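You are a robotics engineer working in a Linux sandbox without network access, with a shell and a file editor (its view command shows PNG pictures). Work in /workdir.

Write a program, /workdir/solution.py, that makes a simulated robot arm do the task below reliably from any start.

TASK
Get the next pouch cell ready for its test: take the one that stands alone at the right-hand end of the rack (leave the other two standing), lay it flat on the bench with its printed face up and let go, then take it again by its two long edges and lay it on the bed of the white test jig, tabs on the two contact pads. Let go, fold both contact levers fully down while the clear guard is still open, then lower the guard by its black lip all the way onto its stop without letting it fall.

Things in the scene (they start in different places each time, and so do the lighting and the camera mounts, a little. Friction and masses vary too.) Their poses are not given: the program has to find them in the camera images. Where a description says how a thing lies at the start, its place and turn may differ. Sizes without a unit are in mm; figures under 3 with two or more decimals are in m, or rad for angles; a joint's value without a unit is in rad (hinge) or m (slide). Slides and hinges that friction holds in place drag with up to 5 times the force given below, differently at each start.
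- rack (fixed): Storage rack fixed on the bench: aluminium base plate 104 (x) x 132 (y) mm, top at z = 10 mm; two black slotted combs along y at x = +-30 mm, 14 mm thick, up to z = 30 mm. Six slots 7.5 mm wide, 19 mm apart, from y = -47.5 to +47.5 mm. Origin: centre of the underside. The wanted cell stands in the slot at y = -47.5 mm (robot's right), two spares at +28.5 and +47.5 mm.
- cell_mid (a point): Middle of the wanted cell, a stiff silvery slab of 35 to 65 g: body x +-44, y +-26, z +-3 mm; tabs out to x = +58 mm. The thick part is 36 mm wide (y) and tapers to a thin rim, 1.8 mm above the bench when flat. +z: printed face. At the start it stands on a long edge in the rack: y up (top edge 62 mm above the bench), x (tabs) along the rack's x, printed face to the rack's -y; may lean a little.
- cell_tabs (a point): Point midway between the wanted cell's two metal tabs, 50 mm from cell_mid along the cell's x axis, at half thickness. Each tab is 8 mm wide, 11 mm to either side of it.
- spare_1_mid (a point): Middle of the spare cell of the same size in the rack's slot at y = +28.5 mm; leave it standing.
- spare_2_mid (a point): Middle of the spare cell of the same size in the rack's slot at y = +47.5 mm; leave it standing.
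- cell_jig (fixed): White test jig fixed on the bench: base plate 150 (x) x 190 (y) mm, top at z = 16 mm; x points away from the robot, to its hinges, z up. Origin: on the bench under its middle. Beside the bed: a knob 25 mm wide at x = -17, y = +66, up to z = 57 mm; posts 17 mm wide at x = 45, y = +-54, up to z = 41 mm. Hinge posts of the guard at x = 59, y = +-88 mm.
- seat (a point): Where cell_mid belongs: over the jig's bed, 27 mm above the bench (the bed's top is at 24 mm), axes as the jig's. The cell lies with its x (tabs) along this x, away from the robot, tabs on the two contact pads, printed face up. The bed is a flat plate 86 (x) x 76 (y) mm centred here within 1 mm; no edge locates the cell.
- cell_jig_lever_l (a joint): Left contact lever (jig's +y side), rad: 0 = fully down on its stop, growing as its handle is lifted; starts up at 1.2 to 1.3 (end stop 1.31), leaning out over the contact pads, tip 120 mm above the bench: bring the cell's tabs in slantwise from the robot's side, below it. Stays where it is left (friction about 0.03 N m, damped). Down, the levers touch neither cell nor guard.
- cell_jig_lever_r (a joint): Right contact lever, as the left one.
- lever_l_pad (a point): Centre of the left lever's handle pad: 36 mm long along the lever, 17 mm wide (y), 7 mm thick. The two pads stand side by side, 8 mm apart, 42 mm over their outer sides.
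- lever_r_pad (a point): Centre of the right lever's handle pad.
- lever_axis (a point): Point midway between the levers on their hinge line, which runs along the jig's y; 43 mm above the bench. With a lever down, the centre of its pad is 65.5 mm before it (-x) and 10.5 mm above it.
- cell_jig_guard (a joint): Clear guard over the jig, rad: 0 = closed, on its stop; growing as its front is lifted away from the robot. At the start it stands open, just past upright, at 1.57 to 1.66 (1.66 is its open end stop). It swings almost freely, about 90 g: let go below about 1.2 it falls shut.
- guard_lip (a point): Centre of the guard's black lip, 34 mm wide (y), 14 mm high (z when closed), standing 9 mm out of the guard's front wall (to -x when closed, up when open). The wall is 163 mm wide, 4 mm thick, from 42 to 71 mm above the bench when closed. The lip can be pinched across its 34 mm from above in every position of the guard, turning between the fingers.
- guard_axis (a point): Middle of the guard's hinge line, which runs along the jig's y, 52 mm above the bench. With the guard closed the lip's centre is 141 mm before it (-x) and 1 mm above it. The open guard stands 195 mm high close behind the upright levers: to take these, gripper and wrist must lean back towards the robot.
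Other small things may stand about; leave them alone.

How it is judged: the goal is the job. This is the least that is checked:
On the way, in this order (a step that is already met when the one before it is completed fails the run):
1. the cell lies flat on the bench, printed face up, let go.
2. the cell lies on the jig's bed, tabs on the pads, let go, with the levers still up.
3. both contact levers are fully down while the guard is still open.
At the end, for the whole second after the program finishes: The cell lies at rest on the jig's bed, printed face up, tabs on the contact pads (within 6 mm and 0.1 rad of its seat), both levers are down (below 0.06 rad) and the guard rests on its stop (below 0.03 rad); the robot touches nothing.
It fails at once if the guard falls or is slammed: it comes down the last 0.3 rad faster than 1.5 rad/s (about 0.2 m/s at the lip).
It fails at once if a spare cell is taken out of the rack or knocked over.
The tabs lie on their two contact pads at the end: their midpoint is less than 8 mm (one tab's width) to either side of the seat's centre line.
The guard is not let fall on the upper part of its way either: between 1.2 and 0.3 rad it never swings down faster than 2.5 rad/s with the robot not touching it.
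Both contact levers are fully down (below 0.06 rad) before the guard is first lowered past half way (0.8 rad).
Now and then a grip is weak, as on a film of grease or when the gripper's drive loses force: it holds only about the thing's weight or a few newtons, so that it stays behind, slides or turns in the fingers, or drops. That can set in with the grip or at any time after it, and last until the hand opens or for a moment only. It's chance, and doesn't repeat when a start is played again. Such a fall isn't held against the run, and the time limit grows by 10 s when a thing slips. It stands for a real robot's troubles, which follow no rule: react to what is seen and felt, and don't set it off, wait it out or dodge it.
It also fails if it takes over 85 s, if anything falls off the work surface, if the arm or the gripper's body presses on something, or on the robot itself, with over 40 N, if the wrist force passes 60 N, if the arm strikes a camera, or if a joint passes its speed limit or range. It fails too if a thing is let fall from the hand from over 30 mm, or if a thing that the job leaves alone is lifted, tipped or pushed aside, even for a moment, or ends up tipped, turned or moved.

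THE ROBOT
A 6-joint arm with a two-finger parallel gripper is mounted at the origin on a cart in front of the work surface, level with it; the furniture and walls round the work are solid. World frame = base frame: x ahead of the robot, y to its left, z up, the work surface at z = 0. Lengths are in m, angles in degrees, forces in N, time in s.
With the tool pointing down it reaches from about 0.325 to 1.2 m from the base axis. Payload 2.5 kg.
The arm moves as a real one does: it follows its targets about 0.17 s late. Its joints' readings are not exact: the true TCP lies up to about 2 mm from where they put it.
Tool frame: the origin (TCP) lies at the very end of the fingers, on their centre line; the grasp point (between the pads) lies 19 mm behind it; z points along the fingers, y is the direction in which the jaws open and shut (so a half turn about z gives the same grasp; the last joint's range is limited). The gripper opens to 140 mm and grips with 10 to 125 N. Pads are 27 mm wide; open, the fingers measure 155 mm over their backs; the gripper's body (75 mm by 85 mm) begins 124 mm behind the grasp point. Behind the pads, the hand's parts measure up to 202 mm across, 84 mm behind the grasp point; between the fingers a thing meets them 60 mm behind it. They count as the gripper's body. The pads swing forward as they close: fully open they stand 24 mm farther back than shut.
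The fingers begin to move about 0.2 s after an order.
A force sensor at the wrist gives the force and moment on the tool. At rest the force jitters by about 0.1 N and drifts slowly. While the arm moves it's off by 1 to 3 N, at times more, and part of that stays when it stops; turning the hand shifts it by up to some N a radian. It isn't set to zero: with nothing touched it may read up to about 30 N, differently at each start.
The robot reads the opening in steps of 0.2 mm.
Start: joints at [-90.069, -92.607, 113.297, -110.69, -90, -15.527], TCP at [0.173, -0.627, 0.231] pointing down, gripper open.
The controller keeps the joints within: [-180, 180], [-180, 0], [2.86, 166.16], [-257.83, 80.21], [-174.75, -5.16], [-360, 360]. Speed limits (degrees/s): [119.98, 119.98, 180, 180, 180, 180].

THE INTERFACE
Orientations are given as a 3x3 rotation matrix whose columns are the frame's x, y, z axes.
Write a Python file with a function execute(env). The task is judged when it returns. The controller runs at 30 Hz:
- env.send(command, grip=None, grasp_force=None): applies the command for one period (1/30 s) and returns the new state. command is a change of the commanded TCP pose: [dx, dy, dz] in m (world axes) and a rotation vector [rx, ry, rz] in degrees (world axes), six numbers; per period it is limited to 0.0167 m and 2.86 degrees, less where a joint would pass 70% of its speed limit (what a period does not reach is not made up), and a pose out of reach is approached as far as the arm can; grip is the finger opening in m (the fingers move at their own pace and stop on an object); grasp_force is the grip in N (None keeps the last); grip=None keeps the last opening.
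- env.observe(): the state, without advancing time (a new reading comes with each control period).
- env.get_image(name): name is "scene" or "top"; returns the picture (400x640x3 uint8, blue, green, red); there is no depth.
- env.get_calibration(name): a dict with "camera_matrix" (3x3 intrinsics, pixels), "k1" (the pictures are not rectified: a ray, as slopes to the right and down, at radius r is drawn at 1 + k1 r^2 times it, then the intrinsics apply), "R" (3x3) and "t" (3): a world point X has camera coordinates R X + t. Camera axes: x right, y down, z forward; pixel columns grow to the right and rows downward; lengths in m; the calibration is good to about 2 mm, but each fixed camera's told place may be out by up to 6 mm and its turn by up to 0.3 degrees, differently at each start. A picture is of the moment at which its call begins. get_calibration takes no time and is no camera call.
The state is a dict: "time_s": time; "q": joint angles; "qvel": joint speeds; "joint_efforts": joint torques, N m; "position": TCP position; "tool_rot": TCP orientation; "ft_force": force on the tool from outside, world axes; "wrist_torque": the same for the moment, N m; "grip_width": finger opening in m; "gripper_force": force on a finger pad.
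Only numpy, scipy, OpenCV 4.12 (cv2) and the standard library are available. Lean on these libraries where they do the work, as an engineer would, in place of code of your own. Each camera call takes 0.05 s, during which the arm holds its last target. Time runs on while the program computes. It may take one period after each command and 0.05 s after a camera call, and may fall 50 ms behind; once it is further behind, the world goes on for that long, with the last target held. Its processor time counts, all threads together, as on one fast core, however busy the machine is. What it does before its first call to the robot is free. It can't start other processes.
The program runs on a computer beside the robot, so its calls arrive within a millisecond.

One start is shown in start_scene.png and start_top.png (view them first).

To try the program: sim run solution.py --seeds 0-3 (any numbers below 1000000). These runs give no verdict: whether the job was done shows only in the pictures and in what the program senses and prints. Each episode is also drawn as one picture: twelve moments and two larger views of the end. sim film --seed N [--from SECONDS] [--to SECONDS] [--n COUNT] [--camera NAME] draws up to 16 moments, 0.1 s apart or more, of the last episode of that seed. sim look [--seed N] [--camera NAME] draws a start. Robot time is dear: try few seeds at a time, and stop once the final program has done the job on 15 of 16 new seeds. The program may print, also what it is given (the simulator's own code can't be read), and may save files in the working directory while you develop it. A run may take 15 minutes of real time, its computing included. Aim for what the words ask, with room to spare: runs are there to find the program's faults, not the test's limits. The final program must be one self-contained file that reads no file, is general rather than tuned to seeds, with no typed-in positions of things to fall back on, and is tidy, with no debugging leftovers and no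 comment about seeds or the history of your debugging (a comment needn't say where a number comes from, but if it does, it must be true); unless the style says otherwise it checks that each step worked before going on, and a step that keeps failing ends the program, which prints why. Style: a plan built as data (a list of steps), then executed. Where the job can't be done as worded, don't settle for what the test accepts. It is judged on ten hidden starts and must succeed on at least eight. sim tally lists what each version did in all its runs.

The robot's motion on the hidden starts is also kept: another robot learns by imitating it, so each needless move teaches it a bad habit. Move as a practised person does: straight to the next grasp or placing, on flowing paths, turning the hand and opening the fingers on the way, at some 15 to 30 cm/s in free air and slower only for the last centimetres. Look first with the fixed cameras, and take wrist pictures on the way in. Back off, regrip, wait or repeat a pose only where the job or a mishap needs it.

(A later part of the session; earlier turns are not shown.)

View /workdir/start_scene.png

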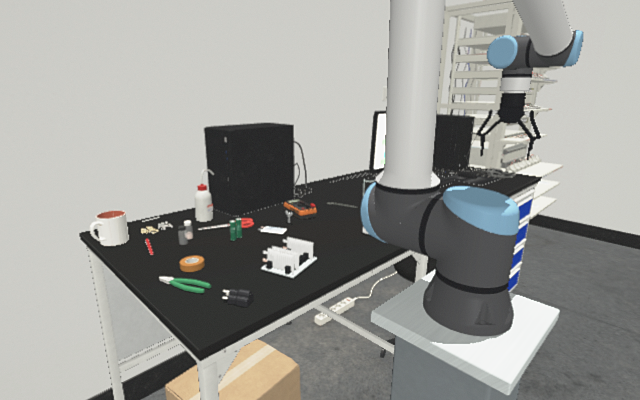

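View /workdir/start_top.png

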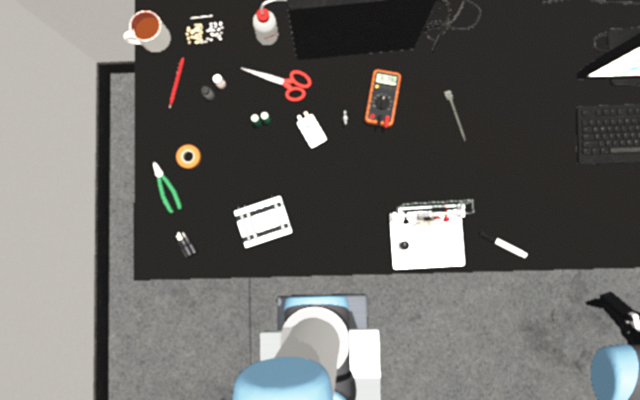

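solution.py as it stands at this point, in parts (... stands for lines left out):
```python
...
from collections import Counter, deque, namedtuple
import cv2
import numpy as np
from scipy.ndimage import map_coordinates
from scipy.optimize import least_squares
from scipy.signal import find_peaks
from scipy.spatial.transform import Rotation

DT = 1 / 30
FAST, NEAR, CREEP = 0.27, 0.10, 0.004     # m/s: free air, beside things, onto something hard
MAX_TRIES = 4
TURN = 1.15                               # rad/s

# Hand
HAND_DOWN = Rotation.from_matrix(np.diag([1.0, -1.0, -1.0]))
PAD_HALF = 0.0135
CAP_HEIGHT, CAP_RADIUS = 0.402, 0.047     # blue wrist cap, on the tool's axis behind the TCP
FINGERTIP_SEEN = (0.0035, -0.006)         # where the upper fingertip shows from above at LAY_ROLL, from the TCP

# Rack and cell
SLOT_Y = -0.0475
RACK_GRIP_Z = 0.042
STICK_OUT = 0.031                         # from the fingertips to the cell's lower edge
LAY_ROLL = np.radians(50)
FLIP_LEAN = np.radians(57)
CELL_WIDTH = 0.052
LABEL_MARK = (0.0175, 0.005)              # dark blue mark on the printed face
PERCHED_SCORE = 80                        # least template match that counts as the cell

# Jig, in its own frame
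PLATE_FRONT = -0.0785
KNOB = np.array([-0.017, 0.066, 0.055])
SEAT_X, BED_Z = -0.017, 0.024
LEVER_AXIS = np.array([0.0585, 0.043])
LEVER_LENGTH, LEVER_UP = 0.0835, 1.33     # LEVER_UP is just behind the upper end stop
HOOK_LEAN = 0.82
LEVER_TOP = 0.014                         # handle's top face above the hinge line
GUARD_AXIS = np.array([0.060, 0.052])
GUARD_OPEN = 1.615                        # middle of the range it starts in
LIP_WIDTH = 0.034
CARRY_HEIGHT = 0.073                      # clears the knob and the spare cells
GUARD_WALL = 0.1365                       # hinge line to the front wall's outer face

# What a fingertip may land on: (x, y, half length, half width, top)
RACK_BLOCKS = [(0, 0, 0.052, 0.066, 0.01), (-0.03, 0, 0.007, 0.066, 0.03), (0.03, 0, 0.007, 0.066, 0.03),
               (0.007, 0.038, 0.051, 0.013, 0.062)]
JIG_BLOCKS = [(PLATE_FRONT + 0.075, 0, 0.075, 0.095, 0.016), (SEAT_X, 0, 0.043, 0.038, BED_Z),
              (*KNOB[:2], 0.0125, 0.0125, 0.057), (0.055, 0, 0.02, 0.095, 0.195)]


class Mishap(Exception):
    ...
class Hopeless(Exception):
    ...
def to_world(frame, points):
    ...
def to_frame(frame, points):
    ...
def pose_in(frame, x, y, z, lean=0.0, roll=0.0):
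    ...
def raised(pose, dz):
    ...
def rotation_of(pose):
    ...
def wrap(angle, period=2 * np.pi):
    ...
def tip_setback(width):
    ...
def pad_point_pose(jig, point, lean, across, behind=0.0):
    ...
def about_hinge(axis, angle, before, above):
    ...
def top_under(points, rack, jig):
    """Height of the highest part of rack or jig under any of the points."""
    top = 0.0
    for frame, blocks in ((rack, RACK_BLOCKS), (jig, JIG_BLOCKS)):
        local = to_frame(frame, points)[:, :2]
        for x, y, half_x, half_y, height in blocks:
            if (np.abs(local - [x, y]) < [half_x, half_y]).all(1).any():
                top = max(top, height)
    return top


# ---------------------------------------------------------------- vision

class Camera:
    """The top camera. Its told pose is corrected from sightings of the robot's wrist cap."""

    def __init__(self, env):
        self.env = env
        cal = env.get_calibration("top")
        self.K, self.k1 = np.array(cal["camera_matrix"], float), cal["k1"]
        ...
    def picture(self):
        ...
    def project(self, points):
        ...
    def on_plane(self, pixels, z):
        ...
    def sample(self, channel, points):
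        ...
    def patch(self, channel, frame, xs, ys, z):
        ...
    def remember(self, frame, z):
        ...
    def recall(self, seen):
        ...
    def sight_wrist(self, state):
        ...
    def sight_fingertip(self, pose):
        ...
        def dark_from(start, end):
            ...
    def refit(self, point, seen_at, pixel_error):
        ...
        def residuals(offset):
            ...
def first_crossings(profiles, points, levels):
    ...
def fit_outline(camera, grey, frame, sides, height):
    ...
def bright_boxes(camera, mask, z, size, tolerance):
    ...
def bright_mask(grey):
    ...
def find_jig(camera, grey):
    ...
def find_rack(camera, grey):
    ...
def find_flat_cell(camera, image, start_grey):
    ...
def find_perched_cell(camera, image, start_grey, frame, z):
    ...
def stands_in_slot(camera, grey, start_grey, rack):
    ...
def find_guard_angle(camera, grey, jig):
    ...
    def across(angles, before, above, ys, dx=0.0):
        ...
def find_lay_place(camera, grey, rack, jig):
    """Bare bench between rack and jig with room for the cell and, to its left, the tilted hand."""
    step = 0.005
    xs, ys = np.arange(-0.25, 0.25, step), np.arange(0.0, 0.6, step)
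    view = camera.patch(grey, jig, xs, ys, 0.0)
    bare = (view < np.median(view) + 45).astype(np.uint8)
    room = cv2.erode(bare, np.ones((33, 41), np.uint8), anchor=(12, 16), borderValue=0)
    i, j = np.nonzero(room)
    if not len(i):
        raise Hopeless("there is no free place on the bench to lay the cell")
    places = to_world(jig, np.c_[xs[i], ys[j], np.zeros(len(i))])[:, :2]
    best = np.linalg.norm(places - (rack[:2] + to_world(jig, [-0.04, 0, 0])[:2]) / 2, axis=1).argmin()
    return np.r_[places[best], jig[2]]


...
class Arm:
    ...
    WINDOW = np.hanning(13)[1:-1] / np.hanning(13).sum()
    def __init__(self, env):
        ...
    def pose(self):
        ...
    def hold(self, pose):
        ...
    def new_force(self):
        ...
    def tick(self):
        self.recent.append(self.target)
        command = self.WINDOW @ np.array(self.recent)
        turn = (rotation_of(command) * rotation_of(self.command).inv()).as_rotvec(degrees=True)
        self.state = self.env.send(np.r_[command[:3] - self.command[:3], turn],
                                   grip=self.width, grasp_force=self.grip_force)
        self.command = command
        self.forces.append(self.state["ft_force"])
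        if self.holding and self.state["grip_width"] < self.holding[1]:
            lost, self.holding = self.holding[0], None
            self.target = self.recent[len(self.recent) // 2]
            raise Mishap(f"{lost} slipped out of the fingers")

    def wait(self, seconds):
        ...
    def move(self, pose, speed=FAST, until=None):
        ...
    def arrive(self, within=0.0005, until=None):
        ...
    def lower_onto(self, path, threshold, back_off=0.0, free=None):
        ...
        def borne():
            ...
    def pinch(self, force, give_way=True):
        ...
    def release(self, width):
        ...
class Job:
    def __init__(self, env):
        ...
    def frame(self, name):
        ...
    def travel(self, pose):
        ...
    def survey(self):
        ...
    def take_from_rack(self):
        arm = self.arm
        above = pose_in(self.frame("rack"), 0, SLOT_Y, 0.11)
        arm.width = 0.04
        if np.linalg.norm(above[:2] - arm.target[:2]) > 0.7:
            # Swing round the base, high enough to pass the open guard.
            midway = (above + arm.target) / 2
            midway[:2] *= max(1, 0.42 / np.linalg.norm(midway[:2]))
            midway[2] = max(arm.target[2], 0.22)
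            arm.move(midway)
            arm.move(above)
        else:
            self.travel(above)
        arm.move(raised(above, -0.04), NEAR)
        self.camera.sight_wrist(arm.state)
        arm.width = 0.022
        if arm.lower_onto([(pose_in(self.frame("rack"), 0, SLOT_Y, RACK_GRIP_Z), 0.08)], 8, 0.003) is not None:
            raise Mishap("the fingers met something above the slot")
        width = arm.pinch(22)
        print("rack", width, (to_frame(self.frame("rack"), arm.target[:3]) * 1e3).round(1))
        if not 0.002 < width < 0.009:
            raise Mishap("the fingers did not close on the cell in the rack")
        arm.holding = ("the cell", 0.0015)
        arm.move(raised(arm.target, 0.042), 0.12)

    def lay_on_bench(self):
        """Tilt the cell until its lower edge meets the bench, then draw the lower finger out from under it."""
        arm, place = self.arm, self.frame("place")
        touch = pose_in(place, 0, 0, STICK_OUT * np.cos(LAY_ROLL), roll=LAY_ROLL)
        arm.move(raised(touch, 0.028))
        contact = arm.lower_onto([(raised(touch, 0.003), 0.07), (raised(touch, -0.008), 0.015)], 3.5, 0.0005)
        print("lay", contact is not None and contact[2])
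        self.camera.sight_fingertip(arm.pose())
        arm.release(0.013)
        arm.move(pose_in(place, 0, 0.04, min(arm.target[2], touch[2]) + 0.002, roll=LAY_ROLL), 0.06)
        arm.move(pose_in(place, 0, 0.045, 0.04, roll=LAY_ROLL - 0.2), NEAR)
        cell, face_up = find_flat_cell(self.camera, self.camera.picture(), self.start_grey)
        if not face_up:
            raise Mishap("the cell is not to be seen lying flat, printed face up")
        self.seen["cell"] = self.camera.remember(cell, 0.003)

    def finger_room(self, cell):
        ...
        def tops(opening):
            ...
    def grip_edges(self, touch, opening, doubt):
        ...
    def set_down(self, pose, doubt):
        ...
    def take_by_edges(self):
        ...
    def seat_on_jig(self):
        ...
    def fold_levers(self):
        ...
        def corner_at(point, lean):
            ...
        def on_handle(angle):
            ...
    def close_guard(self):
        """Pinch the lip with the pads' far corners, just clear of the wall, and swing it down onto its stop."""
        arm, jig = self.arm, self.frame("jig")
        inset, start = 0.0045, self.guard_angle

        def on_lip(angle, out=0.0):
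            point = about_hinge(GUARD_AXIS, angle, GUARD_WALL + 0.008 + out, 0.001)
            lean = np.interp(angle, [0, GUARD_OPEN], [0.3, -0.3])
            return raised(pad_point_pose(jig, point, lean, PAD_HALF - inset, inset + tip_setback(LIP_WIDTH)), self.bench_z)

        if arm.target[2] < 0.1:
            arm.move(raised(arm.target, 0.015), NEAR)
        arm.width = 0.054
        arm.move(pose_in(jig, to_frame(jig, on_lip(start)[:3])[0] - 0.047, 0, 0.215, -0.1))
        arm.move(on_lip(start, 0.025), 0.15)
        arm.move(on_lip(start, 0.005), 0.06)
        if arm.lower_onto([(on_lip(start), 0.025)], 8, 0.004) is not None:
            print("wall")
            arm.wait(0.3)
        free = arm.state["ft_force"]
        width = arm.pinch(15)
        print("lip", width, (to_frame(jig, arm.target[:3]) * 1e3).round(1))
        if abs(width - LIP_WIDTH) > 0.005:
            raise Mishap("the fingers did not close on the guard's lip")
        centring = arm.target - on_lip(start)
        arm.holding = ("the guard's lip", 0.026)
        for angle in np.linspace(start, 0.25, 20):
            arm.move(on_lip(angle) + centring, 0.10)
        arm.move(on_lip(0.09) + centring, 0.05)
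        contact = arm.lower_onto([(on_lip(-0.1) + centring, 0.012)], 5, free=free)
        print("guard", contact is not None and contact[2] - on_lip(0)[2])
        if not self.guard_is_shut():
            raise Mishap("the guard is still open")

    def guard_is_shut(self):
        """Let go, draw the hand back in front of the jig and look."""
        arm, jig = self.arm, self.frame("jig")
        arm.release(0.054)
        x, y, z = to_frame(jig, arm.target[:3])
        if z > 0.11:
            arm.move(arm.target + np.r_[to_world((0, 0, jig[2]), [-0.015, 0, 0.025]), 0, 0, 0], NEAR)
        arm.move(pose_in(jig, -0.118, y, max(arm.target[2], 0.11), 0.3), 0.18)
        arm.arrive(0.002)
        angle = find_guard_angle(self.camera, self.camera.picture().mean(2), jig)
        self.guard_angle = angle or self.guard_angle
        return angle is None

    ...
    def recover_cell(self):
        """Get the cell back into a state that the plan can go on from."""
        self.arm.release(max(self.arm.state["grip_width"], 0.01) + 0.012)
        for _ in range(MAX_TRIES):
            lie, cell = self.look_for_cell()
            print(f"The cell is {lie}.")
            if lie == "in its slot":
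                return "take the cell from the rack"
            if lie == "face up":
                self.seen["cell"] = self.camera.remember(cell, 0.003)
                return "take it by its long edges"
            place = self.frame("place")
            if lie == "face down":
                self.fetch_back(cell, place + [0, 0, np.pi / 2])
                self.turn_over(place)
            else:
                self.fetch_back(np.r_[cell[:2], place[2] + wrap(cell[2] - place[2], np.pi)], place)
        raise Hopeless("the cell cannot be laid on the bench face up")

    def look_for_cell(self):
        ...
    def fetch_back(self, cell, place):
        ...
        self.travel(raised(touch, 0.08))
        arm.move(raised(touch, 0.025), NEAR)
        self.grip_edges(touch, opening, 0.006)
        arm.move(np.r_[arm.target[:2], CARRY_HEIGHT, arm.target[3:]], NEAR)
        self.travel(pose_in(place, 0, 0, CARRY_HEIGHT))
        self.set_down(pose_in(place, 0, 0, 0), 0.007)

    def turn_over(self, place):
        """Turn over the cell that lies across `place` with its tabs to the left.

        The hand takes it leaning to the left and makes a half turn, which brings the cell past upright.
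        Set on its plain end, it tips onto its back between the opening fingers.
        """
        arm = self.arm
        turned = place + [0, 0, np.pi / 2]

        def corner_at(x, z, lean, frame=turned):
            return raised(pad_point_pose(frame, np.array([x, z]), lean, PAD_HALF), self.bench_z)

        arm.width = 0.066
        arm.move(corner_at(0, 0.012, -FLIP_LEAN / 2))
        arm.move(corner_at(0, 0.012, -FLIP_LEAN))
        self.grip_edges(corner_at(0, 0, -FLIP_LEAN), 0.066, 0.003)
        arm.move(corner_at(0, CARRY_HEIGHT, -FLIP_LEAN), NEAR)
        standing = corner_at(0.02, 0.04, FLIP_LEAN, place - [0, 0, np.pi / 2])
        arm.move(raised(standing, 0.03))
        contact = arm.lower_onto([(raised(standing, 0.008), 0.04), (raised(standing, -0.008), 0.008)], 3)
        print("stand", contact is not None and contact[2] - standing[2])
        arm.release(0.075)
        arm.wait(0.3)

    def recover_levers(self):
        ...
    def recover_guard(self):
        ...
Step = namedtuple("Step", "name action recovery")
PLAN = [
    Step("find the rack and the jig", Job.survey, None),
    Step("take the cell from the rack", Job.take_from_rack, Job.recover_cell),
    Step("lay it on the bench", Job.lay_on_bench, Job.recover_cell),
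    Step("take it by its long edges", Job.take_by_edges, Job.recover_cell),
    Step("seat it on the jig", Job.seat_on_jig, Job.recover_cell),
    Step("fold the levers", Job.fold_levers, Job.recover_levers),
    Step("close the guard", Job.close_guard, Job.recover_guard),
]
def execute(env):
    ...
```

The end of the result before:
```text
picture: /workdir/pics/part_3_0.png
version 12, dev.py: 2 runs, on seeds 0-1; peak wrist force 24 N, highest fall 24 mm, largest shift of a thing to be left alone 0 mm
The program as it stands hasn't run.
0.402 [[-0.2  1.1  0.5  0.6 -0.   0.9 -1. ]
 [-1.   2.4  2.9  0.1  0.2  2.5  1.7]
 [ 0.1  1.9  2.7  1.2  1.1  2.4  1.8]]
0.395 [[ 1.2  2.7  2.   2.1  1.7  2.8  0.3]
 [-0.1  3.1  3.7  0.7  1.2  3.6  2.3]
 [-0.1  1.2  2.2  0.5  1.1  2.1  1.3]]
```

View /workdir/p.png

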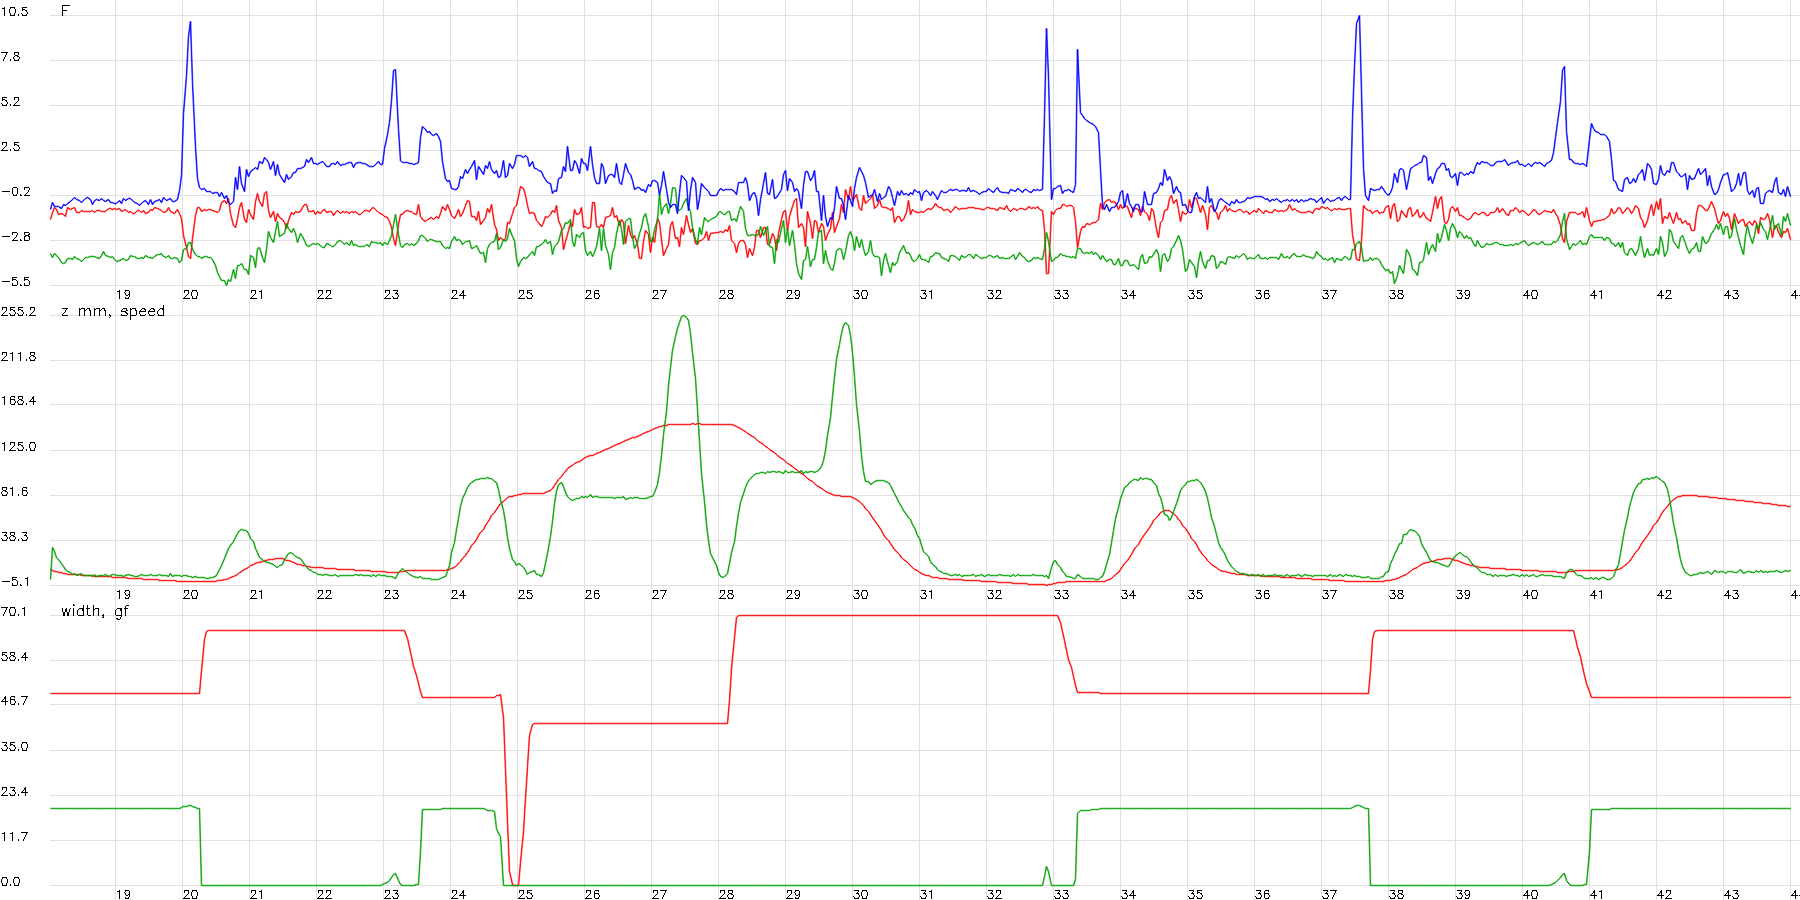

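```bash
cd /workdir; python3 - <<'E'
import re
s=open('solution.py').read()
def rep(a,b):
    global s
    assert s.count(a)==1,(a,s.count(a)); s=s.replace(a,b)
s=re.sub(r'\n *print\("(jig|rack|lay|edges|down|levers|lip|guard|fetch|stand|perched|wall)".*','',s)
rep("        contact = arm.lower_onto([(raised(touch, 0.003)","        arm.lower_onto([(raised(touch, 0.003)")
rep("        contact = arm.lower_onto([(raised(standing","        arm.lower_onto([(raised(standing")
rep("        contact = arm.lower_onto([(on_lip(-0.1)","        arm.lower_onto([(on_lip(-0.1)")
rep('("the cell", 0.0015)','("the cell", 0.0005)')
rep("np.ones((33, 41), np.uint8), anchor=(12, 16)","np.ones((33, 37), np.uint8), anchor=(12, 16)")
rep("        if z > 0.11:\n","        if x > -0.07:\n");rep("x, y, z = to_frame(jig, arm.target[:3])","x, y, _ = to_frame(jig, arm.target[:3])")
rep('''                self.fetch_back(cell, place + [0, 0, np.pi / 2])
                self.turn_over(place)
''','''                across = place + [0, 0, np.pi / 2]
                if np.linalg.norm(cell[:2] - across[:2]) > 0.03 or abs(cell[2] - across[2]) > 0.25:
                    self.fetch_back(cell, across)
                    cell = across
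                self.turn_over(cell)
''')
a=s.index("    def turn_over");b=s.index("        self.grip_edges(corner_at")
s=s[:a]+'''    def turn_over(self, cell):
        """Turn over the cell, which lies in the open with its tabs to the left.

        The hand takes it leaning to the left and makes a half turn, which brings the cell past upright.
        Set on its plain end, it tips onto its back between the opening fingers.
        """
        arm = self.arm

        def corner_at(x, z, lean, frame=cell):
            return raised(pad_point_pose(frame, np.array([x, z]), lean, PAD_HALF), self.bench_z)

        arm.width = 0.066
        if arm.target[2] > 0.1:
            self.travel(corner_at(0, 0.09, 0))
        arm.move(corner_at(0, 0.012, -FLIP_LEAN / 2), NEAR)
        arm.move(corner_at(0, 0.012, -FLIP_LEAN))
'''+s[b:]
rep("place - [0, 0, np.pi / 2])","cell - [0, 0, np.pi])")
rep('''        self.forces.append(self.state["ft_force"])
''','''        self.forces.append(self.state["ft_force"])
        if np.linalg.norm(self.new_force()) > OVERLOAD:
            raise Hopeless("the hand has run into something")
''')
a=s.index("DT = 1 / 30");b=s.index("# What a fingertip")
s=s[:a]+'''DT = 1 / 30
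FAST, NEAR, CREEP = 0.27, 0.10, 0.004     # m/s: free air, beside things, onto something hard
TURN = 1.15                               # rad/s
OVERLOAD = 50                             # N
MAX_TRIES = 4

# Hand
HAND_DOWN = Rotation.from_matrix(np.diag([1.0, -1.0, -1.0]))
PAD_HALF = 0.0135
CAP_HEIGHT, CAP_RADIUS = 0.402, 0.047     # blue wrist cap, on the tool's axis behind the TCP
FINGERTIP_SEEN = (0.0035, -0.006)         # where the upper fingertip shows from above at LAY_ROLL, from the TCP

# Rack and cell
SLOT_Y = -0.0475
RACK_GRIP_Z = 0.042
STICK_OUT = 0.031                         # from the fingertips to the cell's lower edge
CELL_WIDTH = 0.052
LABEL_MARK = (0.0175, 0.005)              # dark blue mark on the printed face
PERCHED_SCORE = 80                        # least template match that counts as the cell
LAY_ROLL, FLIP_LEAN = np.radians(50), np.radians(57)
CARRY_HEIGHT = 0.073                      # clears the knob and the spare cells

# Jig, in its own frame; axes are (x, z)
PLATE_FRONT = -0.0785
KNOB = np.array([-0.017, 0.066, 0.055])
SEAT_X, BED_Z = -0.017, 0.024
LEVER_AXIS = np.array([0.0585, 0.043])
LEVER_LENGTH, LEVER_TOP = 0.0835, 0.014   # handle's tip before, and its top face above, the hinge line
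LEVER_UP = 1.33                           # just behind the levers' upper end stop
HOOK_LEAN = 0.82                          # fits the fingertips between the levers and the open guard
GUARD_AXIS = np.array([0.060, 0.052])
GUARD_WALL = 0.1365                       # hinge line to the front wall's outer face
GUARD_OPEN = 1.615                        # middle of the range it starts in
LIP_WIDTH = 0.034

'''+s[b:]
rep('''"""The top camera. Its told pose is corrected from sightings of the robot's wrist cap."""''','''"""The top camera. Its told pose is corrected from sightings of the robot's own wrist and fingertip."""''')
open('solution.py','w').write(s)
E
cat > inj3.py <<'E'

def execute(env):
    job=Job(env)
    try:
        job.survey();j=job.frame('jig');r=job.frame('rack');p=job.frame('place')
        print('OK',j.round(3),r.round(3),p.round(3),(p[:2]-(r[:2]+to_world(j,[-.04,0,0])[:2])/2).round(3),round(job.guard_angle,3),np.percentile(job.start_grey[150:270,240:480],[30,99]).round())
    except Hopeless as e: print('FAIL',e)
E
cat solution.py inj3.py wrap.py > dev.py; sim run dev.py --seeds 100-135 | grep -E "OK|FAIL|Err"; cat solution.py
```

```text
    OK [ 0.478 -0.239  0.138] [ 0.56   0.201 -0.429] [ 0.498 -0.024  0.138] [-0.001 -0.002] 1.68 [ 65. 255.]
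    OK [ 0.52  -0.274  0.079] [0.567 0.195 0.397] [ 0.522 -0.043  0.079] [-0.002 -0.002] 1.625 [ 41. 255.]
    OK [ 0.52  -0.222  0.232] [0.468 0.244 0.277] [0.476 0.009 0.232] [0.001 0.003] 1.655 [ 62. 255.]
    OK [ 0.465 -0.218  0.2  ] [0.418 0.188 0.348] [ 0.419 -0.018  0.2  ] [-0.003  0.001] 1.6 [ 41. 255.]
    OK [ 0.508 -0.278  0.166] [ 0.436  0.234 -0.003] [ 0.45  -0.024  0.166] [-0.002  0.001] 1.635 [ 41. 255.]
    OK [ 0.455 -0.228  0.25 ] [0.54 0.25 0.04] [0.478 0.005 0.25 ] [ 0.    -0.001] 1.645 [ 42. 255.]
    OK [ 0.459 -0.302  0.213] [0.573 0.143 0.233] [ 0.499 -0.083  0.213] [0.002 0.   ] 1.59 [ 36. 255.]
    OK [ 0.537 -0.377  0.307] [ 0.595  0.118 -0.23 ] [ 0.546 -0.139  0.307] [-0.001 -0.003] 1.615 [ 37. 255.]
    FAIL there is no free place on the bench to lay the cell
    OK [ 0.564 -0.339  0.197] [ 0.561  0.209 -0.467] [ 0.54  -0.068  0.197] [-0.002  0.001] 1.635 [ 47. 255.]
    OK [ 0.411 -0.157  0.095] [ 0.623  0.178 -0.346] [0.481 0.011 0.095] [-0.016  0.002] 1.655 [ 43. 255.]
    OK [ 0.515 -0.183 -0.035] [ 0.526  0.104 -0.413] [ 0.381  0.156 -0.035] [-0.119  0.195] 1.66 [ 33. 255.]
    OK [ 0.527 -0.175  0.247] [ 0.457  0.267 -0.304] [0.472 0.043 0.247] [-0.001  0.002] 1.59 [ 45. 255.]
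    OK [ 0.516 -0.31   0.3  ] [0.46  0.216 0.13 ] [ 0.468 -0.053  0.3  ] [-0.001  0.   ] 1.655 [ 49. 255.]
    OK [ 0.53  -0.343  0.098] [ 0.503  0.055 -0.429] [ 0.496 -0.155  0.098] [-0.001 -0.009] 1.63 [ 39. 255.]
    OK [ 0.458 -0.173  0.198] [ 0.385  0.253 -0.034] [0.401 0.035 0.198] [-0.001 -0.001] 1.605 [ 40. 255.]
    FAIL the jig is not to be seen
    OK [ 0.49  -0.22  -0.026] [ 0.407  0.236 -0.252] [ 0.426  0.007 -0.026] [-0.002 -0.002] 1.665 [ 43. 255.]
    OK [ 0.508 -0.164  0.199] [ 0.554  0.228 -0.09 ] [0.512 0.021 0.199] [ 0.    -0.008] 1.67 [ 44. 255.]
    OK [ 0.536 -0.267  0.322] [ 0.611  0.166 -0.615] [ 0.555 -0.055  0.322] [0.001 0.002] 1.63 [ 40. 255.]
    OK [ 0.458 -0.279  0.29 ] [0.547 0.134 0.256] [ 0.483 -0.083  0.29 ] [-0.    -0.005] 1.545 [ 37. 255.]
    OK [ 0.495 -0.264 -0.056] [ 0.533  0.225 -0.262] [ 0.494 -0.018 -0.056] [-0.  0.] 1.64 [ 60. 255.]
    OK [ 0.58  -0.168 -0.026] [ 0.458  0.258 -0.375] [ 0.5    0.045 -0.026] [ 0.001 -0.001] 1.635 [ 59. 255.]
    OK [ 0.501 -0.198  0.15 ] [0.501 0.228 0.247] [0.479 0.011 0.15 ] [-0.002 -0.001] 1.605 [ 42. 255.]
    OK [ 0.602 -0.157 -0.036] [0.438 0.217 0.233] [ 0.504  0.021 -0.036] [ 0.003 -0.009] 1.65 [ 43. 255.]
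    OK [ 0.535 -0.225  0.246] [0.584 0.211 0.037] [ 0.538 -0.013  0.246] [-0.002 -0.001] 1.615 [ 69. 255.]
    OK [ 0.582 -0.201  0.224] [0.387 0.342 0.363] [0.465 0.065 0.224] [ 0.    -0.002] 1.615 [ 44. 255.]
    OK [ 0.554 -0.32   0.289] [0.531 0.123 0.107] [ 0.522 -0.105  0.289] [-0.002 -0.001] 1.595 [ 55. 255.]
    OK [ 0.539 -0.212 -0.05 ] [ 0.52   0.156 -0.27 ] [ 0.507 -0.046 -0.05 ] [-0.002 -0.019] 1.67 [ 41. 255.]
    OK [ 0.565 -0.348  0.221] [0.399 0.163 0.145] [ 0.463 -0.099  0.221] [ 0.001 -0.002] 1.68 [ 40. 255.]
    OK [ 0.576 -0.19   0.261] [0.449 0.099 0.161] [0.606 0.087 0.261] [0.113 0.137] 1.59 [ 38. 255.]
    OK [ 0.534 -0.369  0.083] [ 0.572  0.135 -0.319] [ 0.533 -0.118  0.083] [-0.  0.] 1.61 [ 36. 255.]
    OK [ 0.476 -0.198 -0.058] [ 0.467  0.198 -0.094] [ 0.453 -0.001 -0.058] [ 0.001 -0.002] 1.655 [ 30. 255.]
    OK [ 0.448 -0.228  0.198] [0.428 0.285 0.602] [0.417 0.026 0.198] [-0.001  0.002] 1.665 [ 46. 255.]
    FAIL the jig is not to be seen
    OK [ 0.462 -0.253  0.23 ] [0.571 0.142 0.211] [ 0.502 -0.069  0.23 ] [ 0.004 -0.009] 1.63 [ 56. 255.]
"""Take a pouch cell from the rack, lay it flat, seat it on the test jig, fold the levers, close the guard.

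Lengths are in m and angles in rad. A frame is (x, y, yaw) on the bench. A hand pose is
(x, y, z, yaw, lean, roll): lean tips the wrist back towards the frame's -x, roll tips it to the frame's +y.
"""
from collections import Counter, deque, namedtuple

import cv2
import numpy as np
from scipy.ndimage import map_coordinates
from scipy.optimize import least_squares
from scipy.signal import find_peaks
from scipy.spatial.transform import Rotation

DT = 1 / 30
FAST, NEAR, CREEP = 0.27, 0.10, 0.004     # m/s: free air, beside things, onto something hard
TURN = 1.15                               # rad/s
OVERLOAD = 50                             # N
MAX_TRIES = 4

# Hand
HAND_DOWN = Rotation.from_matrix(np.diag([1.0, -1.0, -1.0]))
PAD_HALF = 0.0135
CAP_HEIGHT, CAP_RADIUS = 0.402, 0.047     # blue wrist cap, on the tool's axis behind the TCP
FINGERTIP_SEEN = (0.0035, -0.006)         # where the upper fingertip shows from above at LAY_ROLL, from the TCP

# Rack and cell
SLOT_Y = -0.0475
RACK_GRIP_Z = 0.042
STICK_OUT = 0.031                         # from the fingertips to the cell's lower edge
CELL_WIDTH = 0.052
LABEL_MARK = (0.0175, 0.005)              # dark blue mark on the printed face
PERCHED_SCORE = 80                        # least template match that counts as the cell
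LAY_ROLL, FLIP_LEAN = np.radians(50), np.radians(57)
CARRY_HEIGHT = 0.073                      # clears the knob and the spare cells

# Jig, in its own frame; axes are (x, z)
PLATE_FRONT = -0.0785
KNOB = np.array([-0.017, 0.066, 0.055])
SEAT_X, BED_Z = -0.017, 0.024
LEVER_AXIS = np.array([0.0585, 0.043])
LEVER_LENGTH, LEVER_TOP = 0.0835, 0.014   # handle's tip before, and its top face above, the hinge line
LEVER_UP = 1.33                           # just behind the levers' upper end stop
HOOK_LEAN = 0.82                          # fits the fingertips between the levers and the open guard
GUARD_AXIS = np.array([0.060, 0.052])
GUARD_WALL = 0.1365                       # hinge line to the front wall's outer face
GUARD_OPEN = 1.615                        # middle of the range it starts in
LIP_WIDTH = 0.034

# What a fingertip may land on: (x, y, half length, half width, top)
RACK_BLOCKS = [(0, 0, 0.052, 0.066, 0.01), (-0.03, 0, 0.007, 0.066, 0.03), (0.03, 0, 0.007, 0.066, 0.03),
               (0.007, 0.038, 0.051, 0.013, 0.062)]
JIG_BLOCKS = [(PLATE_FRONT + 0.075, 0, 0.075, 0.095, 0.016), (SEAT_X, 0, 0.043, 0.038, BED_Z),
              (*KNOB[:2], 0.0125, 0.0125, 0.057), (0.055, 0, 0.02, 0.095, 0.195)]


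class Mishap(Exception):
    """A step did not work, but the job may be taken up again."""


class Hopeless(Exception):
    """The job cannot go on."""


# ---------------------------------------------------------------- geometry

def to_world(frame, points):
    c, s = np.cos(frame[2]), np.sin(frame[2])
    return np.asarray(points, float) @ [[c, s, 0], [-s, c, 0], [0, 0, 1]] + [frame[0], frame[1], 0]


def to_frame(frame, points):
    return to_world((0, 0, -frame[2]), np.asarray(points, float) - [frame[0], frame[1], 0])


def pose_in(frame, x, y, z, lean=0.0, roll=0.0):
    return np.r_[to_world(frame, [x, y, z]), frame[2], lean, roll]


def raised(pose, dz):
    return pose + [0, 0, dz, 0, 0, 0]


def rotation_of(pose):
    return Rotation.from_euler("ZYX", [pose[3], -pose[4], -pose[5]]) * HAND_DOWN


def wrap(angle, period=2 * np.pi):
    return (angle + period / 2) % period - period / 2


def tip_setback(width):
    """How far behind the TCP the fingertips stand at this opening (they swing on 100 mm links)."""
    return 0.1 - np.sqrt(0.1 ** 2 - (width / 2 - 0.005) ** 2)


def pad_point_pose(jig, point, lean, across, behind=0.0):
    """Hand pose that puts a point of the pads (across: along tool x; behind the tip) at jig (x, z)."""
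    c, s = np.cos(lean), np.sin(lean)
    x, z = point - across * np.array([c, s]) + behind * np.array([s, -c])
    return pose_in(jig, x, 0, z, lean)


def about_hinge(axis, angle, before, above):
    """Jig (x, z) of a point of a hinged part, given how far before and above the hinge it is when shut."""
    c, s = np.cos(angle), np.sin(angle)
    return axis + before * np.array([-c, s]) + above * np.array([s, c])


def top_under(points, rack, jig):
    """Height of the highest part of rack or jig under any of the points."""
    top = 0.0
    for frame, blocks in ((rack, RACK_BLOCKS), (jig, JIG_BLOCKS)):
        local = to_frame(frame, points)[:, :2]
        for x, y, half_x, half_y, height in blocks:
            if (np.abs(local - [x, y]) < [half_x, half_y]).all(1).any():
                top = max(top, height)
    return top


# ---------------------------------------------------------------- vision

class Camera:
    """The top camera. Its told pose is corrected from sightings of the robot's own wrist and fingertip."""

    def __init__(self, env):
        self.env = env
        cal = env.get_calibration("top")
        self.K, self.k1 = np.array(cal["camera_matrix"], float), cal["k1"]
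        self.told_R = np.array(cal["R"], float)
        self.told_centre = -self.told_R.T @ cal["t"]
        self.R, self.centre = self.told_R, self.told_centre
        self.sightings = []

    def picture(self):
        return self.env.get_image("top").astype(np.float32)

    def project(self, points):
        ray = (np.asarray(points) - self.centre) @ self.R.T
        slope = ray[..., :2] / ray[..., 2:]
        slope = slope * (1 + self.k1 * (slope ** 2).sum(-1, keepdims=True))
        return slope * np.diag(self.K)[:2] + self.K[:2, 2]

    def on_plane(self, pixels, z):
        slope = cv2.undistortPoints(np.array(pixels, float).reshape(-1, 1, 2), self.K,
                                    np.array([self.k1, 0, 0, 0]))[:, 0]
        ray = np.c_[slope, np.ones(len(slope))] @ self.R
        return self.centre + ray * (z - self.centre[2]) / ray[:, 2:]

    def sample(self, channel, points):
        pixels = self.project(points)
        return map_coordinates(channel, [pixels[..., 1], pixels[..., 0]], order=1, mode="nearest")

    def patch(self, channel, frame, xs, ys, z):
        """The picture over a level grid of a frame, indexed [x, y]."""
        x, y = np.meshgrid(xs, ys, indexing="ij")
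        return self.sample(channel, to_world(frame, np.stack([x, y, np.full_like(x, z)], -1)))

    def remember(self, frame, z):
        """A frame as two pixels, so that it follows later corrections of the camera's pose."""
        return self.project(to_world(frame, [[0, 0, z], [0.05, 0, z]])), z

    def recall(self, seen):
        origin, ahead = self.on_plane(*seen)
        return np.array([origin[0], origin[1], np.arctan2(*(ahead - origin)[1::-1])])

    def sight_wrist(self, state):
        """With the hand upright, find the round blue cap on top of the wrist."""
        image = self.picture()
        cap = state["position"] - CAP_HEIGHT * state["tool_rot"][:, 2]
        around = np.linspace(0, 2 * np.pi, 48, endpoint=False)
        spokes = np.c_[np.cos(around), np.sin(around), np.zeros(48)]
        points = cap + spokes[:, None] * np.linspace(0.068, 0.02, 49)[:, None]
        blue = self.sample(image[..., 0] - image[..., 2], points)
        rim, found = first_crossings(blue, points, np.full(48, max(np.median(blue.max(1)) * 0.4, 10)))
        if found.sum() < 36:
            return
        fit = least_squares(lambda c: np.linalg.norm(rim[found, :2] - c[:2], axis=1) - c[2],
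                            [*rim[found, :2].mean(0), CAP_RADIUS], loss="soft_l1", f_scale=0.0005, max_nfev=8)
        if abs(fit.x[2] - CAP_RADIUS) < 0.004 and np.median(np.abs(fit.fun)) < 0.0015:
            self.refit(cap, [*fit.x[:2], cap[2]], 0.7)

    def sight_fingertip(self, pose):
        """With the hand tilted at the bench, find the dark upper fingertip against the held cell."""
        grey, hand, z = self.picture().mean(2), pose[[0, 1, 3]], pose[2] + 0.01

        def dark_from(start, end):
            points = np.linspace([*start, z], [*end, z], 60)[None]
            profile = self.sample(grey, to_world(hand, points))
            edge, found = first_crossings(-profile, points, -(profile.max(1) + profile.min(1)) / 2)
            return edge[0] if found[0] and np.ptp(profile) > 80 else np.full(3, np.nan)

        end = dark_from((0, -0.018), (0, 0.01))[1]
        if np.isnan(end):
            return
        near, far = (dark_from((x, end + 0.007), (0, end + 0.007))[0] for x in (-0.028, 0.028))
        glare = PAD_HALF - (far - near) / 2
        if -0.001 < glare < 0.005:
            self.refit(to_world(hand, [*FINGERTIP_SEEN, z]), to_world(hand, [(near + far) / 2, end - glare, z]), 0.3)

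    def refit(self, point, seen_at, pixel_error):
        """Add a sighting and find the likeliest camera pose, within what the told pose may be out by."""
        self.sightings.append((point, self.project(seen_at), [pixel_error]))
        points, pixels, errors = map(np.array, zip(*self.sightings))

        def residuals(offset):
            self.centre = self.told_centre + 0.003 * offset[:3]
            self.R = self.told_R @ Rotation.from_rotvec(0.002 * offset[3:]).as_matrix()
            return np.r_[((self.project(points) - pixels) / errors).ravel(), offset]

        residuals(least_squares(residuals, np.zeros(6), method="lm", max_nfev=21).x)


def first_crossings(profiles, points, levels):
    """Where each profile first rises through its level, and whether it does."""
    rows = np.arange(len(profiles))
    i = np.argmax(profiles > levels[:, None], axis=1)
    low, high = profiles[rows, i - 1], profiles[rows, i]
    share = (levels - low) / np.maximum(high - low, 1e-6)
    return points[rows, i - 1] + share[:, None] * (points[rows, i] - points[rows, i - 1]), i > 0


def fit_outline(camera, grey, frame, sides, height):
    """Fit a bright slab's outline. A side is (outward normal, distance from the origin, from, to).

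    Bright things look larger than they are, so a common margin is fitted too. Returns the frame
    and the share of the outline that agrees with it.
    """
    inwards = np.linspace(0.012, -0.007, 39)
    for _ in range(2):
        points, normals, distances = [], [], []
        for normal, distance, start, end in sides:
            normal = np.array([*normal, 0.0])
            faces_camera = to_frame(frame, camera.centre) @ normal > distance
            along = np.linspace(start, end, 20)[:, None] * np.abs(normal[[1, 0, 2]])
            along[:, 2] = height / 2 if faces_camera else height
            points.append(to_world(frame, along[:, None] + (distance + inwards)[:, None] * normal))
            normals += [normal] * 20
            distances += [distance] * 20
        points = np.concatenate(points)
        profiles = camera.sample(grey, points)
        outside, inside = profiles[:, :4].mean(1), profiles.max(1)
        edge, found = first_crossings(profiles, points, (outside + inside) / 2)
        found &= inside - outside > 50
        if found.mean() < 0.4:
            return frame, 0.0
        edge, normals, distances = edge[found], np.array(normals)[found], np.array(distances)[found]
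        fit = least_squares(lambda p: (to_frame(p, edge) * normals).sum(1) - distances - p[3],
                            [*frame, 0.002], loss="soft_l1", f_scale=0.0005, x_scale=[1, 1, 20, 1], max_nfev=8)
< truncated lines 286-551 >
...   self.arm.move(np.r_[gate[:3], pose[3:]])
        self.arm.move(pose)

    def survey(self):
        camera = self.camera
        self.start_grey = grey = camera.picture().mean(2)
        jig, rack = find_jig(camera, grey), find_rack(camera, grey)
        self.seen["jig"], self.seen["rack"] = camera.remember(jig, 0.016), camera.remember(rack, 0.01)
        self.seen["place"] = camera.remember(find_lay_place(camera, grey, rack, jig), 0.0)
        self.guard_angle = find_guard_angle(camera, grey, jig) or GUARD_OPEN

    def take_from_rack(self):
        arm = self.arm
        above = pose_in(self.frame("rack"), 0, SLOT_Y, 0.11)
        arm.width = 0.04
        if np.linalg.norm(above[:2] - arm.target[:2]) > 0.7:
            # Swing round the base, high enough to pass the open guard.
            midway = (above + arm.target) / 2
            midway[:2] *= max(1, 0.42 / np.linalg.norm(midway[:2]))
            midway[2] = max(arm.target[2], 0.22)
            arm.move(midway)
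            arm.move(above)
        else:
            self.travel(above)
        arm.move(raised(above, -0.04), NEAR)
        self.camera.sight_wrist(arm.state)
        arm.width = 0.022
        if arm.lower_onto([(pose_in(self.frame("rack"), 0, SLOT_Y, RACK_GRIP_Z), 0.08)], 8, 0.003) is not None:
            raise Mishap("the fingers met something above the slot")
        width = arm.pinch(22)
        if not 0.002 < width < 0.009:
            raise Mishap("the fingers did not close on the cell in the rack")
        arm.holding = ("the cell", 0.0005)
        arm.move(raised(arm.target, 0.042), 0.12)

    def lay_on_bench(self):
        """Tilt the cell until its lower edge meets the bench, then draw the lower finger out from under it."""
        arm, place = self.arm, self.frame("place")
        touch = pose_in(place, 0, 0, STICK_OUT * np.cos(LAY_ROLL), roll=LAY_ROLL)
        arm.move(raised(touch, 0.028))
        arm.lower_onto([(raised(touch, 0.003), 0.07), (raised(touch, -0.008), 0.015)], 3.5, 0.0005)
        self.camera.sight_fingertip(arm.pose())
        arm.release(0.013)
        arm.move(pose_in(place, 0, 0.04, min(arm.target[2], touch[2]) + 0.002, roll=LAY_ROLL), 0.06)
        arm.move(pose_in(place, 0, 0.045, 0.04, roll=LAY_ROLL - 0.2), NEAR)
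        cell, face_up = find_flat_cell(self.camera, self.camera.picture(), self.start_grey)
        if not face_up:
            raise Mishap("the cell is not to be seen lying flat, printed face up")
        self.seen["cell"] = self.camera.remember(cell, 0.003)

    def finger_room(self, cell):
        """Opening that keeps the fingertips lowest beside the cell, and the heights under the left and right one."""
        rack, jig = self.frame("rack"), self.frame("jig")

        def tops(opening):
            swept = np.array([[x, y, 0] for x in np.linspace(-PAD_HALF, PAD_HALF, 7)
                              for y in np.linspace(CELL_WIDTH / 2, opening / 2 + 0.009, 7)])
            return [top_under(to_world(cell, swept * [1, side, 1]), rack, jig) for side in (1, -1)]

        opening = min((0.07, 0.064, 0.059), key=lambda w: sum(tops(w)))
        return opening, tops(opening)

    def grip_edges(self, touch, opening, doubt):
        """Feel for the surface beside the cell, lift the fingertips just clear and close. Returns its height."""
        arm = self.arm
        setback, closed_setback = np.cos(touch[4]) * tip_setback(np.array([opening, CELL_WIDTH]))
        touch, clearance = raised(touch, -setback), setback - closed_setback + 0.0008
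        arm.move(raised(touch, doubt + 0.004), 0.06)
        contact = arm.lower_onto([(raised(touch, doubt), 0.02), (raised(touch, -doubt - 0.003), CREEP)], 3.5, clearance)
        if contact is None:
            raise Mishap("the fingertips found nothing beside the cell")
        self.carry_z = clearance - setback
        if abs(arm.pinch(20, give_way=False) - CELL_WIDTH) > 0.007:
            raise Mishap("the fingers did not close on the cell's long edges")
        arm.holding = ("the cell", 0.04)
        return contact[2] + setback

    def set_down(self, pose, doubt):
        """Lower the cell, held by its edges, until it lies on the surface at the pose's height, and let go."""
        arm = self.arm
        pose = raised(pose, self.bench_z + self.carry_z)
        arm.move(raised(pose, doubt + 0.006), NEAR)
        contact = arm.lower_onto([(raised(pose, doubt), 0.025), (raised(pose, -0.004), CREEP)], 6, 0.0003)
        arm.release(0.066)
        return contact is not None and abs(contact[2] - pose[2]) < 0.003

    def take_by_edges(self):
        arm = self.arm
        arm.width = opening = self.finger_room(self.frame("cell"))[0]
        above = pose_in(self.frame("cell"), 0, 0, 0.04)
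        if arm.target[2] > 0.1:
            self.travel(raised(above, 0.05))
        arm.move(above)
        arm.move(raised(above, -0.022), 0.06)
        self.camera.sight_wrist(arm.state)
        self.bench_z = self.grip_edges(pose_in(self.frame("cell"), 0, 0, self.bench_z), opening, 0.002)

    def seat_on_jig(self):
        """Carry the cell over the knob, well before the levers, and slant it in under their tips."""
        arm, jig = self.arm, self.frame("jig")
        in_the_open = np.linalg.norm(arm.target[:2] - self.frame("place")[:2]) < 0.04
        arm.move(raised(arm.target, 0.02 if in_the_open else CARRY_HEIGHT), 0.12)
        self.travel(pose_in(jig, SEAT_X - 0.028, 0.008, CARRY_HEIGHT))
        if not self.set_down(pose_in(jig, SEAT_X, 0, BED_Z), 0.0016):
            raise Mishap("the cell did not come down flat on the bed")
        self.camera.sight_wrist(arm.state)

    def fold_levers(self):
        """Hook both handles with the fingertips' near corners, draw them forward and press them home."""
        arm, jig = self.arm, self.frame("jig")

        def corner_at(point, lean):
            return raised(pad_point_pose(jig, np.array(point), lean, -PAD_HALF), self.bench_z)

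        def on_handle(angle):
            # While the levers are steeper than the fingers, their tips ride on the fingers' near sides.
            lean = np.interp(angle, [0, LEVER_UP], [0.3, HOOK_LEAN])
            overlap = np.interp(angle, [0, 0.95, LEVER_UP], [0.016, 0.008, 0.006])
            slope = min(angle, np.pi / 2 - lean)
            tip = about_hinge(LEVER_AXIS, angle, LEVER_LENGTH, LEVER_TOP)
            return corner_at(tip + overlap * np.array([np.cos(slope), -np.sin(slope)]), lean)

        if arm.target[2] < 0.1:
            arm.move(raised(arm.target, 0.015), NEAR)
        arm.width = 0.017
        arm.move(corner_at((0.012, 0.138), 0.9 * HOOK_LEAN))
        arm.move(corner_at((0.053, 0.137), HOOK_LEAN), 0.12)
        for angle in (LEVER_UP, 1.2):
            arm.move(on_handle(angle), 0.04)
        for angle in np.linspace(1.1, 0.1, 8):
            arm.move(on_handle(angle), 0.08)
        home = on_handle(0)
        contact = arm.lower_onto([(raised(home, 0.002), 0.025), (raised(home, -0.005), 0.005)], 7)
        if contact is None or abs(contact[2] - home[2]) > 0.002:
            raise Mishap("the levers did not come down on their stops")

    def close_guard(self):
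        """Pinch the lip with the pads' far corners, just clear of the wall, and swing it down onto its stop."""
        arm, jig = self.arm, self.frame("jig")
        inset, start = 0.0045, self.guard_angle

        def on_lip(angle, out=0.0):
            point = about_hinge(GUARD_AXIS, angle, GUARD_WALL + 0.008 + out, 0.001)
            lean = np.interp(angle, [0, GUARD_OPEN], [0.3, -0.3])
            return raised(pad_point_pose(jig, point, lean, PAD_HALF - inset, inset + tip_setback(LIP_WIDTH)), self.bench_z)

        if arm.target[2] < 0.1:
            arm.move(raised(arm.target, 0.015), NEAR)
        arm.width = 0.054
        arm.move(pose_in(jig, to_frame(jig, on_lip(start)[:3])[0] - 0.047, 0, 0.215, -0.1))
        arm.move(on_lip(start, 0.025), 0.15)
        arm.move(on_lip(start, 0.005), 0.06)
        if arm.lower_onto([(on_lip(start), 0.025)], 8, 0.004) is not None:
            arm.wait(0.3)
        free = arm.state["ft_force"]
        width = arm.pinch(15)
        if abs(width - LIP_WIDTH) > 0.005:
            raise Mishap("the fingers did not close on the guard's lip")
        centring = arm.target - on_lip(start)
        arm.holding = ("the guard's lip", 0.026)
        for angle in np.linspace(start, 0.25, 20):
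            arm.move(on_lip(angle) + centring, 0.10)
        arm.move(on_lip(0.09) + centring, 0.05)
        arm.lower_onto([(on_lip(-0.1) + centring, 0.012)], 5, free=free)
        if not self.guard_is_shut():
            raise Mishap("the guard is still open")

    def guard_is_shut(self):
        """Let go, draw the hand back in front of the jig and look."""
        arm, jig = self.arm, self.frame("jig")
        arm.release(0.054)
        x, y, _ = to_frame(jig, arm.target[:3])
        if x > -0.07:
            arm.move(arm.target + np.r_[to_world((0, 0, jig[2]), [-0.015, 0, 0.025]), 0, 0, 0], NEAR)
        arm.move(pose_in(jig, -0.118, y, max(arm.target[2], 0.11), 0.3), 0.18)
        arm.arrive(0.002)
        angle = find_guard_angle(self.camera, self.camera.picture().mean(2), jig)
        self.guard_angle = angle or self.guard_angle
        return angle is None

    # ------------------------------------------------------------ after a mishap: say which step comes next

    def recover_cell(self):
        """Get the cell back into a state that the plan can go on from."""
        self.arm.release(max(self.arm.state["grip_width"], 0.01) + 0.012)
        for _ in range(MAX_TRIES):
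            lie, cell = self.look_for_cell()
            print(f"The cell is {lie}.")
            if lie == "in its slot":
                return "take the cell from the rack"
            if lie == "face up":
                self.seen["cell"] = self.camera.remember(cell, 0.003)
                return "take it by its long edges"
            place = self.frame("place")
            if lie == "face down":
                across = place + [0, 0, np.pi / 2]
                if np.linalg.norm(cell[:2] - across[:2]) > 0.03 or abs(cell[2] - across[2]) > 0.25:
                    self.fetch_back(cell, across)
                    cell = across
                self.turn_over(cell)
            else:
                self.fetch_back(np.r_[cell[:2], place[2] + wrap(cell[2] - place[2], np.pi)], place)
        raise Hopeless("the cell cannot be laid on the bench face up")

    def look_for_cell(self):
        """Stand the hand aside, over the jig to see the rack and over the rack to see the jig."""
        arm, camera = self.arm, self.camera
        rack, jig = self.frame("rack"), self.frame("jig")
        views = [(rack, pose_in(jig, -0.085, 0, 0.15)), (jig, pose_in(rack, 0, 0.05, 0.15))]
        if to_frame(jig, arm.target[:3])[1] < 0.17:
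            views.reverse()
        arm.move(np.r_[arm.target[:2], max(arm.target[2], 0.11), arm.target[3:]], 0.2)
        for fixture, aside in views:
            self.travel(aside)
            arm.arrive(0.002)
            image = camera.picture()
            cell, face_up = find_flat_cell(camera, image, self.start_grey)
            if cell is not None:
                return "face up" if face_up else "face down", cell
            if fixture is rack and stands_in_slot(camera, image.mean(2), self.start_grey, rack):
                return "in its slot", None
            cell = find_perched_cell(camera, image, self.start_grey, fixture, 0.028)
            if cell is not None:
                return "perched", cell
        raise Hopeless("the cell is not to be seen")

    def fetch_back(self, cell, place):
        """Take the cell by its edges from where it has fallen and lay it on the bare bench."""
        arm = self.arm
        opening, (left, right) = self.finger_room(cell)
        if max(left, right) > 0.03:
            raise Hopeless("there is no room for the fingers beside the fallen cell")
        touch = pose_in(cell, 0, 0, self.bench_z + (left + right) / 2, roll=np.arctan2(right - left, opening))
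        arm.width = opening
        self.travel(raised(touch, 0.08))
        arm.move(raised(touch, 0.025), NEAR)
        self.grip_edges(touch, opening, 0.006)
        arm.move(np.r_[arm.target[:2], CARRY_HEIGHT, arm.target[3:]], NEAR)
        self.travel(pose_in(place, 0, 0, CARRY_HEIGHT))
        self.set_down(pose_in(place, 0, 0, 0), 0.007)

    def turn_over(self, cell):
        """Turn over the cell, which lies in the open with its tabs to the left.

        The hand takes it leaning to the left and makes a half turn, which brings the cell past upright.
        Set on its plain end, it tips onto its back between the opening fingers.
        """
        arm = self.arm

        def corner_at(x, z, lean, frame=cell):
            return raised(pad_point_pose(frame, np.array([x, z]), lean, PAD_HALF), self.bench_z)

        arm.width = 0.066
        if arm.target[2] > 0.1:
            self.travel(corner_at(0, 0.09, 0))
        arm.move(corner_at(0, 0.012, -FLIP_LEAN / 2), NEAR)
        arm.move(corner_at(0, 0.012, -FLIP_LEAN))
        self.grip_edges(corner_at(0, 0, -FLIP_LEAN), 0.066, 0.003)
        arm.move(corner_at(0, CARRY_HEIGHT, -FLIP_LEAN), NEAR)
        standing = corner_at(0.02, 0.04, FLIP_LEAN, cell - [0, 0, np.pi])
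        arm.move(raised(standing, 0.03))
        arm.lower_onto([(raised(standing, 0.008), 0.04), (raised(standing, -0.008), 0.008)], 3)
        arm.release(0.075)
        arm.wait(0.3)

    def recover_levers(self):
        return "fold the levers"

    def recover_guard(self):
        return "done" if self.guard_is_shut() else "close the guard"


Step = namedtuple("Step", "name action recovery")

PLAN = [
    Step("find the rack and the jig", Job.survey, None),
    Step("take the cell from the rack", Job.take_from_rack, Job.recover_cell),
    Step("lay it on the bench", Job.lay_on_bench, Job.recover_cell),
    Step("take it by its long edges", Job.take_by_edges, Job.recover_cell),
    Step("seat it on the jig", Job.seat_on_jig, Job.recover_cell),
    Step("fold the levers", Job.fold_levers, Job.recover_levers),
    Step("close the guard", Job.close_guard, Job.recover_guard),
]


def execute(env):
    job = Job(env)
    names = [step.name for step in PLAN] + ["done"]
    mishaps = Counter()
    index, recovering = 0, False
    while index < len(PLAN):
        step = PLAN[index]
        try:
            if recovering:
                index, recovering = names.index(step.recovery(job)), False
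            else:
                step.action(job)
                index += 1
        except (Mishap, Hopeless) as trouble:
            mishaps[step.name] += 1
            print(f"{job.arm.state['time_s']:.1f} s, {step.name}: {trouble}")
            if isinstance(trouble, Hopeless) or mishaps[step.name] >= MAX_TRIES:
                print("Giving up.")
                return
            recovering = True
    print(f"Done after {job.arm.state['time_s']:.1f} s.")
```

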